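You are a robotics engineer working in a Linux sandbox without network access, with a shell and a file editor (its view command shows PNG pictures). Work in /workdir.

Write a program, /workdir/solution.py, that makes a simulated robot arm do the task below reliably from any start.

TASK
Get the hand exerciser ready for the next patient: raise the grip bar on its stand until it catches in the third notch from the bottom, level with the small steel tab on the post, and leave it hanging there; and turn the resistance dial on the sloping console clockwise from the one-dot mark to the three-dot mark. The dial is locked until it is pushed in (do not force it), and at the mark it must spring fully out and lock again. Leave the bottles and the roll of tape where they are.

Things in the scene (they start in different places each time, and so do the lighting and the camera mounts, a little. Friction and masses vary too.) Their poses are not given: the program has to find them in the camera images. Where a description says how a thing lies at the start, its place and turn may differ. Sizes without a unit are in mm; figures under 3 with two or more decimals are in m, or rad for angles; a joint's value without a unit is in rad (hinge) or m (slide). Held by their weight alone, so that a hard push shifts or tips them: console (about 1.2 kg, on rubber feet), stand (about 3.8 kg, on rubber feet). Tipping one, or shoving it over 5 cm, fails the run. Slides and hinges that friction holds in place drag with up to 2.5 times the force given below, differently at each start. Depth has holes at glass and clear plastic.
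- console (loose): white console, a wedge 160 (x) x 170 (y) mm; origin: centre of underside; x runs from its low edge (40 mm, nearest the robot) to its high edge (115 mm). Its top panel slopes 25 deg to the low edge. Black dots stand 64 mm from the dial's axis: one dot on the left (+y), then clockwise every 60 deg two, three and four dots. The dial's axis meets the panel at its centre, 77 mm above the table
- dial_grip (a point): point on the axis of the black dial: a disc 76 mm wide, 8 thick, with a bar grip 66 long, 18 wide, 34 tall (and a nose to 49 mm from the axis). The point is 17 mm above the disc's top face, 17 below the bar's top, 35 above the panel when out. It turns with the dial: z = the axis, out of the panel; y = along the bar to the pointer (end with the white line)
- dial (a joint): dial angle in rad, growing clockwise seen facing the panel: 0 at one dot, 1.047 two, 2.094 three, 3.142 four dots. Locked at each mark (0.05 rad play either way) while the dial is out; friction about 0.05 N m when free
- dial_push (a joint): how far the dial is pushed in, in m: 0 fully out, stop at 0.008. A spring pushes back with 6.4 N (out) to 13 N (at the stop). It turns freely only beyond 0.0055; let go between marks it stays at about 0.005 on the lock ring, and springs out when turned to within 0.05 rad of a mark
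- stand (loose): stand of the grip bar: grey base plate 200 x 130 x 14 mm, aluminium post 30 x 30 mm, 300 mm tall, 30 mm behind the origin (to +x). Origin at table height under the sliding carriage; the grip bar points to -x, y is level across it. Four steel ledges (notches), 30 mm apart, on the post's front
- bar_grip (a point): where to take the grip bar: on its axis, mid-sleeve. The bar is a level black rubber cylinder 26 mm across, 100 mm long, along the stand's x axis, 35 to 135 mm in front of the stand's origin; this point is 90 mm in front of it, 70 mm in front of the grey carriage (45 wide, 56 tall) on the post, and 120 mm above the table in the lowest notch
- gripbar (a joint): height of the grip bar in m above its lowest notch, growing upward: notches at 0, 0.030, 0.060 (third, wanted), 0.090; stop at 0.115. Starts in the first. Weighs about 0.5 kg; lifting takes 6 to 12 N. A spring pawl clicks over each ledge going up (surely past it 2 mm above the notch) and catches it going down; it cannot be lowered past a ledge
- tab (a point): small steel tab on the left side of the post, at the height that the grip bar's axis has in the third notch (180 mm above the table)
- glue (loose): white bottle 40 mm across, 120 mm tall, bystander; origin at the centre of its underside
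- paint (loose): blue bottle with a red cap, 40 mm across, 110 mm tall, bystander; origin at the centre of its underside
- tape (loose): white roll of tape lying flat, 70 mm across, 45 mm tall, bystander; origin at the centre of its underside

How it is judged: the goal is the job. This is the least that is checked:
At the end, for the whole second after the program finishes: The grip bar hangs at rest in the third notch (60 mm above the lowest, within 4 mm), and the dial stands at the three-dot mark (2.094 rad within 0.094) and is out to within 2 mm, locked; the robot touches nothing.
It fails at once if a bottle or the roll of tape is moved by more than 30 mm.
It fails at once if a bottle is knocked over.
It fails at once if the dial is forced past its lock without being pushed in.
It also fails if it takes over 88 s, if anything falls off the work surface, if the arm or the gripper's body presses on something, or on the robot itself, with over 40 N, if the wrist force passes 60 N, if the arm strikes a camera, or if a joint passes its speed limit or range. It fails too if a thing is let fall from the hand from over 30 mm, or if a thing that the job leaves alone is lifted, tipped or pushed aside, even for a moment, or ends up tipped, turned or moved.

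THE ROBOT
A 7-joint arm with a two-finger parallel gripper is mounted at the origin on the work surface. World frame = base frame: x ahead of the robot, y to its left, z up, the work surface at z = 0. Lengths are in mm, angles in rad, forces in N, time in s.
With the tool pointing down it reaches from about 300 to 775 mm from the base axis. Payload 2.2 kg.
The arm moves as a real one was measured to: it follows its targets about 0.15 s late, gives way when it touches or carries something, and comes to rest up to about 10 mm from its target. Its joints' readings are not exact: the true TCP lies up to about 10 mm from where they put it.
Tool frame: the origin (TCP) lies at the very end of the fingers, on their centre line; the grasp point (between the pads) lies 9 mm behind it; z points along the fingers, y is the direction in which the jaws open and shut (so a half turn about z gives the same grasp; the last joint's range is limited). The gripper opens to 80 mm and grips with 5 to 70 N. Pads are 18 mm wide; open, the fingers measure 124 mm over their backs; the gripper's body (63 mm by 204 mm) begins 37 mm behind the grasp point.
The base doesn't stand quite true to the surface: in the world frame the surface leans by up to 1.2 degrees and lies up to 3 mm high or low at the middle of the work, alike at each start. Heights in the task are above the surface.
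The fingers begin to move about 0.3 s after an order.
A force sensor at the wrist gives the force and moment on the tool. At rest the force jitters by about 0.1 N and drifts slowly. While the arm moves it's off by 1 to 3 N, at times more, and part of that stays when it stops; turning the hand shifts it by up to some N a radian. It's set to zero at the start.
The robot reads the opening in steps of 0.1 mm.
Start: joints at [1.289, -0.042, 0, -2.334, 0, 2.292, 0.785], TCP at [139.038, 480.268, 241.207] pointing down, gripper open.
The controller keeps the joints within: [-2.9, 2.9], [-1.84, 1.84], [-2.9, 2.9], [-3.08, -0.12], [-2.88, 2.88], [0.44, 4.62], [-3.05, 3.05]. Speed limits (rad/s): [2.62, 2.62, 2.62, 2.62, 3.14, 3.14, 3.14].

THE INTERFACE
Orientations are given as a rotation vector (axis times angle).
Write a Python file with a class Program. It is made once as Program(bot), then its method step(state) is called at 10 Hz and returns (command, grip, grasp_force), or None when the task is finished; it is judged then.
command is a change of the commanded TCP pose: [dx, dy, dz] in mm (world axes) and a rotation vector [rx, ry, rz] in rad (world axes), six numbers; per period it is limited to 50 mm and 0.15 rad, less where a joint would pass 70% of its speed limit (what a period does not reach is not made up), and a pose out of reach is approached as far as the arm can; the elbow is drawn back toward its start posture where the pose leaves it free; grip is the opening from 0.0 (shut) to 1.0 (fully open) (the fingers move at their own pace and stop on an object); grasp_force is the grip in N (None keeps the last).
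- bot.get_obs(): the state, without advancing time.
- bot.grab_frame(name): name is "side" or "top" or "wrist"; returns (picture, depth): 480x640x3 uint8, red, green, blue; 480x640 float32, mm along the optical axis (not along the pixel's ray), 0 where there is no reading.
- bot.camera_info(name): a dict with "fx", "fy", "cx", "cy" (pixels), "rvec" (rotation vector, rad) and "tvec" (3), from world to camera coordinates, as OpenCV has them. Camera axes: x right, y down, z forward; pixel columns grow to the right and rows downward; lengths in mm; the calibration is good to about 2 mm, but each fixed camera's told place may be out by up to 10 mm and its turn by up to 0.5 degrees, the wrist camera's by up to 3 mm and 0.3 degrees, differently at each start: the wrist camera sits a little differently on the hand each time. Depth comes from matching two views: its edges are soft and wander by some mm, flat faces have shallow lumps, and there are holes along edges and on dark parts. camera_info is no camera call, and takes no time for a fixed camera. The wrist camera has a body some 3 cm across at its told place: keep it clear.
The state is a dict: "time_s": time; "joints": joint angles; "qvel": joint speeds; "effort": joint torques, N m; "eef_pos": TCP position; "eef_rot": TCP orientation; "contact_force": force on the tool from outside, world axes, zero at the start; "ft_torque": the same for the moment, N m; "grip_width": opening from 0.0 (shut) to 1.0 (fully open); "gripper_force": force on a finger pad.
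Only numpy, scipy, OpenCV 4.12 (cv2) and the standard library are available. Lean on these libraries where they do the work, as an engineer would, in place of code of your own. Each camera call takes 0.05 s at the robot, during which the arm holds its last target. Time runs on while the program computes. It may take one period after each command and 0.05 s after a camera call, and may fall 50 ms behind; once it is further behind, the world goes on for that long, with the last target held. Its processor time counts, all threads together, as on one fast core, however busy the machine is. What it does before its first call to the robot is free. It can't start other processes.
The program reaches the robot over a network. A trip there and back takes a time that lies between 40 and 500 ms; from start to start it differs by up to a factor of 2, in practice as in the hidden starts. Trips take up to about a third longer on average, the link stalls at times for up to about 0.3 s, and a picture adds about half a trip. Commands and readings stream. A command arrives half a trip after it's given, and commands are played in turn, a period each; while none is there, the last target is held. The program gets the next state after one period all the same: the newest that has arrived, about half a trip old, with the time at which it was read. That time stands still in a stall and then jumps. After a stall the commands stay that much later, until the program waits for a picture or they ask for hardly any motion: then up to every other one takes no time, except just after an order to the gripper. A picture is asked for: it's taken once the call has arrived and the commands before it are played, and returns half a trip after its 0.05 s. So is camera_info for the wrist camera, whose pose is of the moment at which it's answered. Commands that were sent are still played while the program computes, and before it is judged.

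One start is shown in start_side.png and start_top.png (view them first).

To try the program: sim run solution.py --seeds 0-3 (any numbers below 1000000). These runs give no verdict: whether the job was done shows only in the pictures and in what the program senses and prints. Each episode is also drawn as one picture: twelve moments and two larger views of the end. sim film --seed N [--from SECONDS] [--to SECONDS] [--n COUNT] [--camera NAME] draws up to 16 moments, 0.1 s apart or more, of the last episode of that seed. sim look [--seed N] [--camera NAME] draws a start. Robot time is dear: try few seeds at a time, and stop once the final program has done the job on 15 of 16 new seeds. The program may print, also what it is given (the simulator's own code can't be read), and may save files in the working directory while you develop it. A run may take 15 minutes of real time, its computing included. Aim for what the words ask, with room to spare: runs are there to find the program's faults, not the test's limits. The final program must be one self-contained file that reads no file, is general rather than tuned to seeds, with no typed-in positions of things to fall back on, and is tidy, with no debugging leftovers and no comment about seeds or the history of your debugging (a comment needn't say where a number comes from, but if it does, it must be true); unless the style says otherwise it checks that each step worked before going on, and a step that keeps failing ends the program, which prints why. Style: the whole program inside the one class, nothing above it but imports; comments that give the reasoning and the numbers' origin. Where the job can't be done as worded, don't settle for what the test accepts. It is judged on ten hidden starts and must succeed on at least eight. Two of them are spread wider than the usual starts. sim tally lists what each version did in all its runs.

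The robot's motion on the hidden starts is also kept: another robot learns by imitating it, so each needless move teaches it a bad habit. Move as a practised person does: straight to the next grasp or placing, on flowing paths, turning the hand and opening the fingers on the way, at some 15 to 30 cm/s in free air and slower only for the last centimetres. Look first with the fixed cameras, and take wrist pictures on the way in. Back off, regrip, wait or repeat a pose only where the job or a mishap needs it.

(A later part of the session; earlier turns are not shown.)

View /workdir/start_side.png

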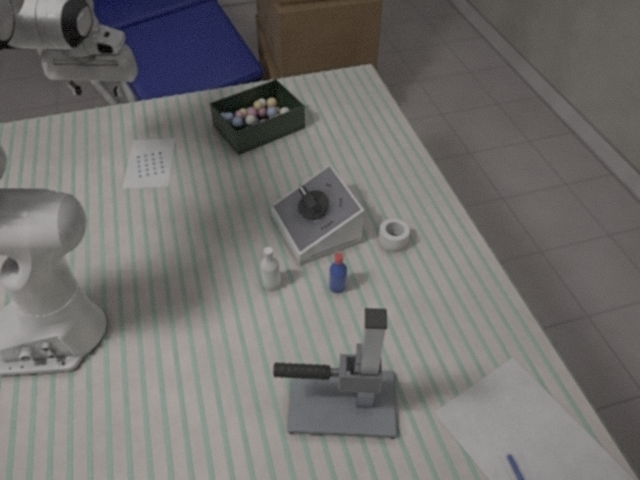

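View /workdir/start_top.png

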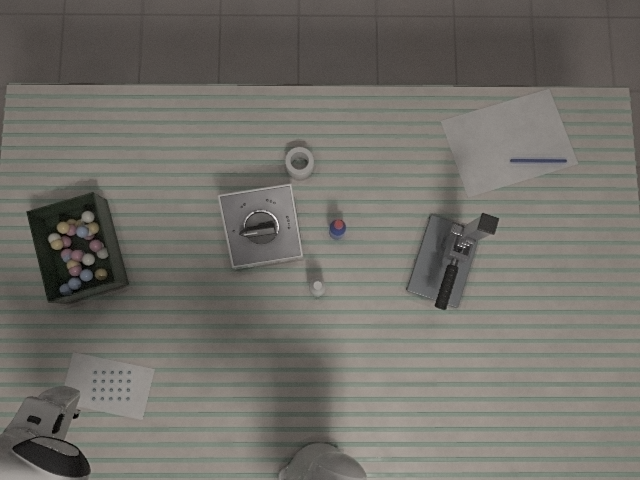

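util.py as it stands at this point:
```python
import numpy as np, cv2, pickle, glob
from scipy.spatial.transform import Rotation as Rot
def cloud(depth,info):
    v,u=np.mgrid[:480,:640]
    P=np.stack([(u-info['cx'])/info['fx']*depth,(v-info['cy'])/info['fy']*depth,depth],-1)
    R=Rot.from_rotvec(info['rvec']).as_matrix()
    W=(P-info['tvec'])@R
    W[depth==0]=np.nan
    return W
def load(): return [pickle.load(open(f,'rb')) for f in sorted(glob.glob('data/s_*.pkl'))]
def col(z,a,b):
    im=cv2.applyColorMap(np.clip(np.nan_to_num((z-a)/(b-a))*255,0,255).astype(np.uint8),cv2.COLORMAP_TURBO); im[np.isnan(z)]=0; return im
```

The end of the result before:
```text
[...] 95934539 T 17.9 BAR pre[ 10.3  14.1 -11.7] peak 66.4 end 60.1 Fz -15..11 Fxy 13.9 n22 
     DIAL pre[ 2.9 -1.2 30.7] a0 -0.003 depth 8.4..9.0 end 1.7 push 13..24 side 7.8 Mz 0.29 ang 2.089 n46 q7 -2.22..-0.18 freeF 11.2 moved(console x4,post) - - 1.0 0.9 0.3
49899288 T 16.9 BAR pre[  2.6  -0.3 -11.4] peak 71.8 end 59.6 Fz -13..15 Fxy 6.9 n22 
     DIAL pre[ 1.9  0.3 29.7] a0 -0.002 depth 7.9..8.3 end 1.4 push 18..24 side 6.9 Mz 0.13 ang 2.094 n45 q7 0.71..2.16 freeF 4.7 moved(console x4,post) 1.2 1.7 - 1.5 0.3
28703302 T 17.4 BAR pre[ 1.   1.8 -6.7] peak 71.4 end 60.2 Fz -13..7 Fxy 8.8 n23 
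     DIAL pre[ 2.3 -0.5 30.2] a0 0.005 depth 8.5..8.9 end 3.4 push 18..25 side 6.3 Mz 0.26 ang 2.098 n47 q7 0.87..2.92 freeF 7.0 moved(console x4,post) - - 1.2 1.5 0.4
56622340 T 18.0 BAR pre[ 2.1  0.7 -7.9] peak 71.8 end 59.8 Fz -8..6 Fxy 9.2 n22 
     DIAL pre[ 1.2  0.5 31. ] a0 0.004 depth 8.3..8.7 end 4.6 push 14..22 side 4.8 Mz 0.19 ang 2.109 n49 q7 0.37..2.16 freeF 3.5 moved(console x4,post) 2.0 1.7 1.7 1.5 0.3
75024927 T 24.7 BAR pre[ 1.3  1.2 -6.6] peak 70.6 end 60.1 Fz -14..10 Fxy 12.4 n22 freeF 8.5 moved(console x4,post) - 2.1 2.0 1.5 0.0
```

```bash
cd /workdir; python3 -c "
from util import *
np.set_printoptions(suppress=True,linewidth=200,precision=2)
d=pickle.load(open('data/r_1799220145675024927.pkl','rb')); print(d['dial'])
for k,l in enumerate(d['log']):
  t=l['st']['time_s']
  if 6.5<t<17: print(round(t,2),l['w'],l['st']['joints'],l['st']['eef_pos'].round(),(l['st']['eef_pos']-l['pos']).round(),l['trim'][:3].round(),l['st']['contact_force'].round(),round(l['st']['grip_width']*80))
"
```

View /workdir/pics/film_17_3.png

```text
{'pos': array([ 504.8 , -154.67,   84.39]), 'frame': array([-0.06, -0.46, -0.18])}
6.59 lift_and_hang:139>slide:311 [ 0.69  0.26 -0.17 -2.15 -0.21  2.52  1.95] [523. 281. 184.] [4. 1. 9.] [7. 3. 1.] [ 6.  2. -2.] 25
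6.69 lift_and_hang:139>slide:311 [ 0.69  0.27 -0.17 -2.15 -0.21  2.52  1.95] [523. 281. 180.] [3. 1. 5.] [7. 3. 1.] [ 5.  2. -4.] 25
6.79 lift_and_hang:140>creep:322 [ 0.69  0.27 -0.17 -2.15 -0.21  2.53  1.95] [523. 282. 178.] [3. 1. 3.] [7. 3. 1.] [-3. -2.  4.] 25
6.89 release:288 [ 0.68  0.27 -0.17 -2.15 -0.21  2.53  1.95] [523. 282. 178.] [3. 1. 3.] [7. 3. 1.] [-3. -3.  6.] 25
7.0 release:288 [ 0.68  0.27 -0.16 -2.15 -0.21  2.53  1.95] [523. 282. 178.] [3. 1. 2.] [7. 3. 1.] [-4. -3.  7.] 25
7.09 release:288 [ 0.68  0.27 -0.16 -2.15 -0.21  2.53  1.95] [523. 282. 178.] [3. 1. 2.] [7. 3. 1.] [-4. -3.  7.] 25
7.19 travel:384 [ 0.68  0.27 -0.16 -2.15 -0.21  2.53  1.95] [523. 282. 178.] [3. 1. 1.] [7. 3. 1.] [-4. -3.  7.] 25
7.29 travel:384 [ 0.68  0.27 -0.16 -2.15 -0.21  2.53  1.95] [523. 282. 178.] [ 5.  0. -7.] [7. 3. 1.] [-4. -3.  7.] 25
7.32 travel:384 [ 0.68  0.27 -0.16 -2.15 -0.21  2.53  1.95] [523. 282. 178.] [  9.   2. -26.] [7. 3. 1.] [ 0. -1. -0.] 26
7.49 travel:384 [ 0.67  0.27 -0.15 -2.15 -0.21  2.53  1.95] [522. 283. 177.] [ 15.  20. -46.] [7. 3. 1.] [-0. -1. -0.] 41
7.59 travel:384 [ 0.67  0.27 -0.15 -2.15 -0.21  2.53  1.95] [522. 284. 177.] [ 20.  43. -56.] [7. 3. 1.] [-0. -1. -1.] 50
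7.69 travel:384 [ 0.67  0.27 -0.15 -2.14 -0.21  2.53  1.95] [523. 285. 181.] [ 26.  67. -58.] [7. 3. 1.] [-1. -1. -2.] 52
7.79 travel:384 [ 0.67  0.25 -0.15 -2.14 -0.21  2.52  1.95] [525. 286. 193.] [ 32.  91. -48.] [7. 3. 1.] [-1. -1. -1.] 52
7.89 travel:384 [ 0.66  0.2  -0.15 -2.15 -0.21  2.48  1.89] [525. 275. 213.] [ 37. 105. -29.] [7. 3. 1.] [-1.  1.  3.] 52
7.99 travel:384 [ 0.63  0.14 -0.15 -2.18 -0.2   2.44  1.77] [523. 251. 230.] [ 38. 106. -12.] [7. 3. 1.] [-2. -0.  2.] 52
8.1 travel:384 [ 0.58  0.08 -0.15 -2.23 -0.18  2.43  1.59] [517. 220. 239.] [ 36. 102.  -2.] [7. 3. 1.] [ 1. -1.  1.] 52
8.19 travel:384 [ 0.54  0.04 -0.15 -2.27 -0.17  2.43  1.44] [511. 196. 240.] [ 34. 104.   0.] [7. 3. 1.] [-1. -2. -0.] 52
8.29 travel:384 [ 0.51  0.   -0.16 -2.32 -0.17  2.43  1.27] [504. 171. 239.] [ 31. 106.   2.] [6. 3. 0.] [-1.  1.  2.] 52
8.39 travel:384 [ 0.48 -0.03 -0.18 -2.36 -0.17  2.43  1.1 ] [498. 146. 238.] [ 28. 108.   4.] [5. 3. 0.] [-2. -2.  2.] 52
8.49 travel:384 [ 0.46 -0.06 -0.2  -2.4  -0.17  2.45  0.92] [494. 120. 238.] [ 27. 110.   7.] [4. 2. 0.] [ 1. -1.  0.] 52
8.6 travel:384 [ 0.43 -0.1  -0.23 -2.45 -0.17  2.49  0.74] [490.  92. 235.] [ 26. 109.  10.] [4. 2. 0.] [1. 0. 1.] 52
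8.69 travel:384 [ 0.4  -0.12 -0.26 -2.5  -0.18  2.53  0.58] [485.  66. 233.] [ 24. 111.  12.] [3. 1. 0.] [1. 1. 0.] 52
8.79 travel:384 [ 0.37 -0.15 -0.29 -2.55 -0.21  2.58  0.42] [481.  38. 229.] [ 22. 109.  15.] [2. 1. 0.] [-0. -0. -0.] 52
8.9 travel:384 [ 0.34 -0.17 -0.33 -2.6  -0.25  2.65  0.26] [476.   7. 225.] [ 18. 103.  18.] [2. 1. 0.] [ 1. -2. -1.] 52
8.99 travel:384 [ 0.31 -0.19 -0.36 -2.64 -0.28  2.71  0.12] [471. -19. 221.] [13. 98. 21.] [1. 0. 0.] [ 2. -1.  0.] 52
9.09 travel:384 [ 0.27 -0.19 -0.4  -2.67 -0.31  2.79 -0.03] [467. -46. 216.] [ 7. 84. 24.] [1. 0. 0.] [2. 1. 0.] 52
9.19 travel:384 [ 0.25 -0.19 -0.45 -2.71 -0.33  2.86 -0.18] [461. -73. 211.] [ 0. 65. 26.] [0. 0. 0.] [ 1. -1.  1.] 52
9.29 travel:384 [ 0.23 -0.19 -0.5  -2.73 -0.33  2.93 -0.34] [456. -96. 207.] [-6. 42. 26.] [0. 0. 0.] [-1. -2.  1.] 52
9.39 travel:384 [ 0.24 -0.17 -0.56 -2.75 -0.32  3.   -0.48] [ 452. -116.  202.] [-11.  23.  22.] [0. 0. 0.] [-2. -2.  0.] 52
9.49 travel:384 [ 0.27 -0.14 -0.62 -2.76 -0.24  3.05 -0.63] [ 451. -131.  195.] [-13.   8.  15.] [0. 0. 0.] [-1. -2.  1.] 52
9.6 grasp:258 [ 0.35 -0.11 -0.69 -2.76 -0.11  3.1  -0.78] [ 452. -137.  187.] [-9.  0. 13.] [ 4. -4.  1.] [-0. -1.  0.] 52
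9.93 grasp:258 [ 0.49 -0.07 -0.78 -2.75  0.09  3.14 -0.96] [ 459. -133.  179.] [-6.  8. 14.] [ 4. -5.  1.] [-0. -0.  0.] 52
10.03 grasp:258 [ 0.5  -0.07 -0.78 -2.75  0.1   3.14 -0.97] [ 459. -135.  179.] [-10.  10.  24.] [ 4. -5.  1.] [-0.  1. -0.] 52
10.13 grasp:258 [ 0.56 -0.06 -0.83 -2.74  0.2   3.14 -1.06] [ 458. -138.  178.] [-16.   9.  32.] [ 4. -4.  1.] [-1.  0. -0.] 52
10.23 grasp:258 [ 0.63 -0.05 -0.87 -2.73  0.4   3.14 -1.22] [ 459. -141.  177.] [-19.   7.  41.] [ 4. -4.  1.] [-0. -1. -0.] 52
10.33 grasp:258 [ 0.65 -0.03 -0.86 -2.7   0.61  3.14 -1.4 ] [ 463. -146.  177.] [-20.   3.  50.] [ 4. -3.  1.] [-1. -2.  0.] 52
10.43 grasp:258 [ 0.63  0.01 -0.81 -2.66  0.83  3.14 -1.58] [ 466. -149.  177.] [-20.   1.  56.] [ 3. -3.  1.] [-2. -1. -0.] 52
10.53 grasp:258 [ 0.57  0.05 -0.71 -2.62  1.02  3.14 -1.74] [ 471. -148.  172.] [-18.   2.  56.] [ 3. -3.  1.] [-0. -0.  1.] 52
10.63 grasp:258 [ 0.49  0.1  -0.61 -2.58  1.17  3.14 -1.86] [ 474. -148.  163.] [-16.   3.  50.] [ 3. -3.  0.] [-1. -0. -1.] 52
10.73 grasp:258 [ 0.42  0.15 -0.53 -2.55  1.27  3.14 -1.95] [ 477. -148.  152.] [-13.   2.  40.] [ 2. -3.  0.] [ 1.  0. -2.] 52
10.83 grasp:258 [ 0.36  0.19 -0.47 -2.52  1.33  3.14 -2.01] [ 480. -150.  142.] [-10.   0.  30.] [ 2. -2. -0.] [-1.  1. -1.] 52
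10.93 grasp:277 [ 0.32  0.21 -0.43 -2.5   1.36  3.14 -2.04] [ 482. -151.  136.] [-8. -1. 24.] [ 2. -2. -0.] [ 0. -0. -0.] 52
11.03 grasp:277 [ 0.29  0.22 -0.4  -2.49  1.38  3.14 -2.06] [ 484. -152.  133.] [-6. -2. 21.] [ 1. -2. -0.] [-0. -0. -1.] 52
11.13 grasp:277 [ 0.26  0.23 -0.37 -2.48  1.39  3.14 -2.07] [ 485. -152.  132.] [-5. -2. 20.] [ 1. -1. -1.] [ 0.  0. -1.] 52
11.23 grasp:277 [ 0.24  0.23 -0.35 -2.48  1.4   3.14 -2.08] [ 485. -152.  131.] [-5. -2. 19.] [ 1. -1. -1.] [-0. -0.  0.] 52
11.33 grasp:277 [ 0.22  0.23 -0.33 -2.48  1.41  3.14 -2.09] [ 485. -152.  130.] [-5. -1. 18.] [ 0. -1. -1.] [-0. -0. -0.] 52
11.43 grasp:277 [ 0.2   0.23 -0.31 -2.47  1.42  3.14 -2.11] [ 485. -151.  129.] [-5. -1. 18.] [ 0. -1. -1.] [-0.  0. -0.] 45
11.53 grasp:277 [ 0.18  0.23 -0.29 -2.47  1.43  3.14 -2.12] [ 485. -151.  129.] [-5. -0. 17.] [ 0. -1. -1.] [-1.  0. -0.] 36
11.63 grasp:277 [ 0.16  0.23 -0.27 -2.47  1.44  3.14 -2.13] [ 485. -150.  128.] [-6.  0. 16.] [ 0. -1. -1.] [-3.  1.  1.] 26
11.73 grasp:277 [ 0.15  0.23 -0.26 -2.47  1.45  3.14 -2.14] [ 483. -150.  126.] [-7.  0. 15.] [ 0. -1. -1.] [-4.  1.  3.] 16
11.83 grasp:277 [ 0.13  0.23 -0.24 -2.47  1.45  3.14 -2.14] [ 485. -150.  128.] [-5.  0. 16.] [ 0. -1. -1.] [-1. -0.  0.] 6
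11.93 grasp:277 [ 0.12  0.23 -0.23 -2.47  1.45  3.14 -2.14] [ 485. -150.  127.] [-6.  0. 16.] [ 0. -1. -1.] [-5.  2.  3.] 1
12.03 grasp:277 [ 0.11  0.23 -0.22 -2.47  1.45  3.15 -2.14] [ 485. -150.  127.] [-6.  0. 15.] [ 0. -1. -1.] [-4.  1.  3.] 1
12.13 grasp:277 [ 0.1   0.22 -0.21 -2.47  1.45  3.15 -2.14] [ 485. -150.  127.] [-6.  0. 16.] [ 0. -1. -1.] [-4.  1.  3.] 1
12.23 grasp:277 [ 0.09  0.22 -0.19 -2.47  1.45  3.16 -2.14] [ 485. -150.  127.] [-6.  0. 16.] [ 0. -1. -1.] [-4.  1.  3.] 1
12.33 grasp:277 [ 0.07  0.22 -0.18 -2.47  1.45  3.16 -2.14] [ 485. -150.  127.] [-6.  0. 16.] [ 0. -1. -1.] [-4.  1.  3.] 1
12.43 grasp:277 [ 0.06  0.22 -0.17 -2.47  1.45  3.16 -2.14] [ 485. -150.  127.] [-6.  0. 16.] [ 0. -1. -1.] [-4.  1.  3.] 1
12.53 grasp:277 [ 0.05  0.22 -0.16 -2.47  1.45  3.16 -2.14] [ 484. -150.  127.] [-6.  0. 16.] [ 0. -1. -1.] [-3.  1.  3.] 1
12.63 grasp:277 [ 0.04  0.22 -0.15 -2.47  1.45  3.16 -2.15] [ 484. -150.  127.] [-6.  0. 16.] [ 0. -1. -1.] [-3.  1.  3.] 1
12.73 grasp:277 [ 0.03  0.22 -0.14 -2.47  1.45  3.17 -2.15] [ 484. -150.  127.] [-6.  0. 16.] [ 0. -1. -1.] [-3.  0.  2.] 1
12.83 grasp:277 [ 0.02  0.22 -0.13 -2.47  1.45  3.17 -2.15] [ 484. -150.  127.] [-6.  0. 16.] [ 0. -1. -1.] [-3.  0.  2.] 1
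12.93 grasp:277 [ 0.01  0.22 -0.12 -2.47  1.45  3.17 -2.15] [ 484. -150.  127.] [-6.  0. 16.] [ 0. -1. -1.] [-2.  1.  2.] 1
12.99 grasp:277 [ 0.01  0.22 -0.11 -2.47  1.45  3.17 -2.15] [ 484. -150.  127.] [-6.  0. 16.] [ 0. -1. -1.] [-2.  0.  2.] 1
13.13 grasp:277 [-0.01  0.22 -0.1  -2.47  1.45  3.17 -2.15] [ 484. -150.  127.] [-6.  0. 16.] [ 0. -1. -1.] [-2.  0.  2.] 0
13.23 grasp:277 [-0.02  0.22 -0.09 -2.47  1.45  3.18 -2.15] [ 484. -150.  127.] [-6.  0. 16.] [ 0. -1. -1.] [-2.  0.  2.] 0
13.33 grasp:277 [-0.03  0.22 -0.08 -2.47  1.45  3.18 -2.15] [ 484. -150.  127.] [-6.  0. 16.] [ 0. -1. -1.] [-3.  0.  2.] 0
13.43 release:288 [-0.04  0.22 -0.07 -2.47  1.45  3.18 -2.15] [ 484. -150.  127.] [-6.  0. 16.] [ 0. -1. -1.] [-3.  1.  2.] 1
13.53 release:288 [-0.05  0.22 -0.06 -2.47  1.45  3.18 -2.15] [ 485. -150.  127.] [-6.  0. 16.] [ 0. -1. -1.] [-4.  1.  3.] 1
13.63 release:288 [-0.05  0.22 -0.05 -2.47  1.45  3.18 -2.15] [ 485. -150.  127.] [-6.  0. 16.] [ 0. -1. -1.] [-5.  1.  3.] 1
13.73 back_off:296 [-0.06  0.22 -0.04 -2.47  1.45  3.19 -2.15] [ 485. -150.  127.] [-6.  0. 15.] [ 0. -1. -1.] [-5.  1.  3.] 1
13.83 back_off:296 [-0.07  0.22 -0.03 -2.47  1.45  3.19 -2.15] [ 485. -150.  127.] [-3. -0. 11.] [ 0. -1. -1.] [-5.  1.  3.] 1
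13.93 back_off:296 [-0.08  0.22 -0.02 -2.46  1.44  3.19 -2.15] [ 486. -150.  128.] [ 3. -1.  3.] [ 0. -1. -1.] [-0. -0.  1.] 7
14.03 back_off:296 [-0.09  0.22 -0.02 -2.46  1.43  3.19 -2.15] [ 487. -150.  129.] [  9.  -3. -10.] [ 0. -1. -1.] [-1.  1.  1.] 17
14.13 back_off:296 [-0.09  0.22 -0.02 -2.47  1.4   3.19 -2.13] [ 488. -152.  130.] [ 17.  -6. -22.] [ 0. -1. -1.] [-1.  0. -1.] 27
14.24 back_off:296 [-0.09  0.2  -0.02 -2.49  1.31  3.19 -2.04] [ 489. -153.  134.] [ 24.  -9. -29.] [ 0. -1. -1.] [-0.  0. -2.] 37
14.33 back_off:296 [-0.08  0.17 -0.05 -2.52  1.16  3.19 -1.91] [ 488. -157.  144.] [ 27. -13. -28.] [ 0. -1. -1.] [ 1. -0. -1.] 47
14.43 back_off:296 [-0.04  0.12 -0.12 -2.57  0.96  3.19 -1.73] [ 485. -160.  159.] [ 27. -17. -18.] [ 0. -1. -1.] [ 1.  1. -0.] 51
14.53 back_off:296 [-0.    0.06 -0.18 -2.63  0.74  3.19 -1.55] [ 481. -159.  172.] [ 24. -16.  -7.] [ 0. -1. -1.] [-0.  0.  0.] 52
14.63 back_off:296 [ 0.01  0.02 -0.22 -2.68  0.53  3.19 -1.36] [ 476. -156.  181.] [ 18. -13.   2.] [ 0. -1. -1.] [-0. -1.  1.] 52
14.73 grasp:258 [-0.   -0.02 -0.24 -2.71  0.38  3.18 -1.23] [ 470. -151.  186.] [ 7. -4.  7.] [-3.  4. -8.] [-1.  1.  1.] 52
15.01 grasp:258 [-0.03 -0.06 -0.24 -2.74  0.27  3.17 -1.15] [ 462. -150.  190.] [-5. -3. 24.] [-4.  4. -8.] [-0. -0. -0.] 52
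15.11 grasp:258 [-0.03 -0.06 -0.24 -2.74  0.27  3.17 -1.15] [ 461. -149.  190.] [-10.  -2.  37.] [-4.  5. -9.] [0. 0. 0.] 52
15.21 grasp:258 [-0.02 -0.06 -0.24 -2.74  0.3   3.17 -1.16] [ 460. -149.  188.] [-17.  -0.  48.] [-4.  5. -9.] [-1.  0.  1.] 52
15.31 grasp:258 [ 0.03 -0.05 -0.26 -2.74  0.44  3.17 -1.26] [ 457. -149.  183.] [-26.   1.  53.] [-3.  5. -8.] [-1. -0.  0.] 52
15.41 grasp:258 [ 0.08 -0.02 -0.28 -2.72  0.64  3.17 -1.42] [ 456. -148.  176.] [-31.   3.  55.] [-3.  5. -8.] [-0.  1. -0.] 52
15.51 grasp:258 [ 0.1   0.02 -0.27 -2.68  0.85  3.17 -1.6 ] [ 460. -149.  168.] [-31.   3.  54.] [-3.  6. -8.] [ 0. -0. -0.] 52
15.61 grasp:258 [ 0.09  0.07 -0.22 -2.63  1.04  3.17 -1.76] [ 465. -148.  159.] [-26.   4.  48.] [-2.  6. -8.] [ 0. -0. -1.] 52
15.71 grasp:258 [ 0.05  0.12 -0.17 -2.58  1.18  3.17 -1.89] [ 472. -146.  148.] [-21.   6.  38.] [-2.  6. -8.] [ 1.  0. -0.] 52
15.81 grasp:258 [ 0.01  0.16 -0.12 -2.54  1.26  3.17 -1.98] [ 477. -146.  138.] [-15.   6.  28.] [-2.  5. -8.] [ 0.  0. -2.] 52
15.91 grasp:277 [-0.03  0.19 -0.08 -2.51  1.32  3.17 -2.03] [ 481. -147.  131.] [-11.   5.  21.] [-2.  5. -8.] [ 0. -0. -1.] 52
16.01 grasp:277 [-0.06  0.21 -0.05 -2.49  1.35  3.17 -2.07] [ 484. -149.  127.] [-9.  4. 18.] [-2.  5. -8.] [ 0. -1. -1.] 52
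16.11 grasp:277 [-0.08  0.21 -0.03 -2.48  1.36  3.17 -2.09] [ 485. -149.  127.] [-7.  3. 18.] [-2.  5. -8.] [-0. -0. -1.] 52
16.21 grasp:277 [-0.1   0.21 -0.02 -2.48  1.38  3.17 -2.1 ] [ 486. -149.  128.] [-7.  3. 18.] [-2.  4. -8.] [ 0. -0. -0.] 52
16.31 grasp:277 [-0.11  0.21 -0.   -2.48  1.39  3.18 -2.12] [ 486. -149.  128.] [-7.  3. 18.] [-3.  4. -8.] [-0. -0.  0.] 52
16.41 grasp:277 [-0.12  0.21  0.01 -2.47  1.41  3.18 -2.13] [ 486. -149.  128.] [-7.  3. 19.] [-3.  4. -8.] [-1. -0. -0.] 44
16.51 grasp:277 [-0.13  0.21  0.02 -2.47  1.42  3.18 -2.15] [ 485. -149.  128.] [-7.  3. 19.] [-3.  4. -8.] [-0. -0. -0.] 35
16.61 grasp:277 [-0.14  0.21  0.04 -2.47  1.43  3.19 -2.16] [ 485. -149.  129.] [-7.  3. 19.] [-3.  4. -8.] [-0.  0. -0.] 25
16.71 grasp:277 [-0.15  0.21  0.04 -2.47  1.44  3.19 -2.16] [ 485. -149.  129.] [-8.  3. 19.] [-3.  4. -8.] [-0. -0. -0.] 15
16.81 grasp:277 [-0.16  0.21  0.05 -2.47  1.44  3.19 -2.17] [ 485. -149.  129.] [-7.  3. 19.] [-3.  4. -8.] [-0. -0. -0.] 5
16.92 grasp:277 [-0.16  0.21  0.05 -2.47  1.44  3.19 -2.17] [ 485. -149.  129.] [-7.  3. 19.] [-3.  4. -8.] [-0.  0. -0.] 1
```

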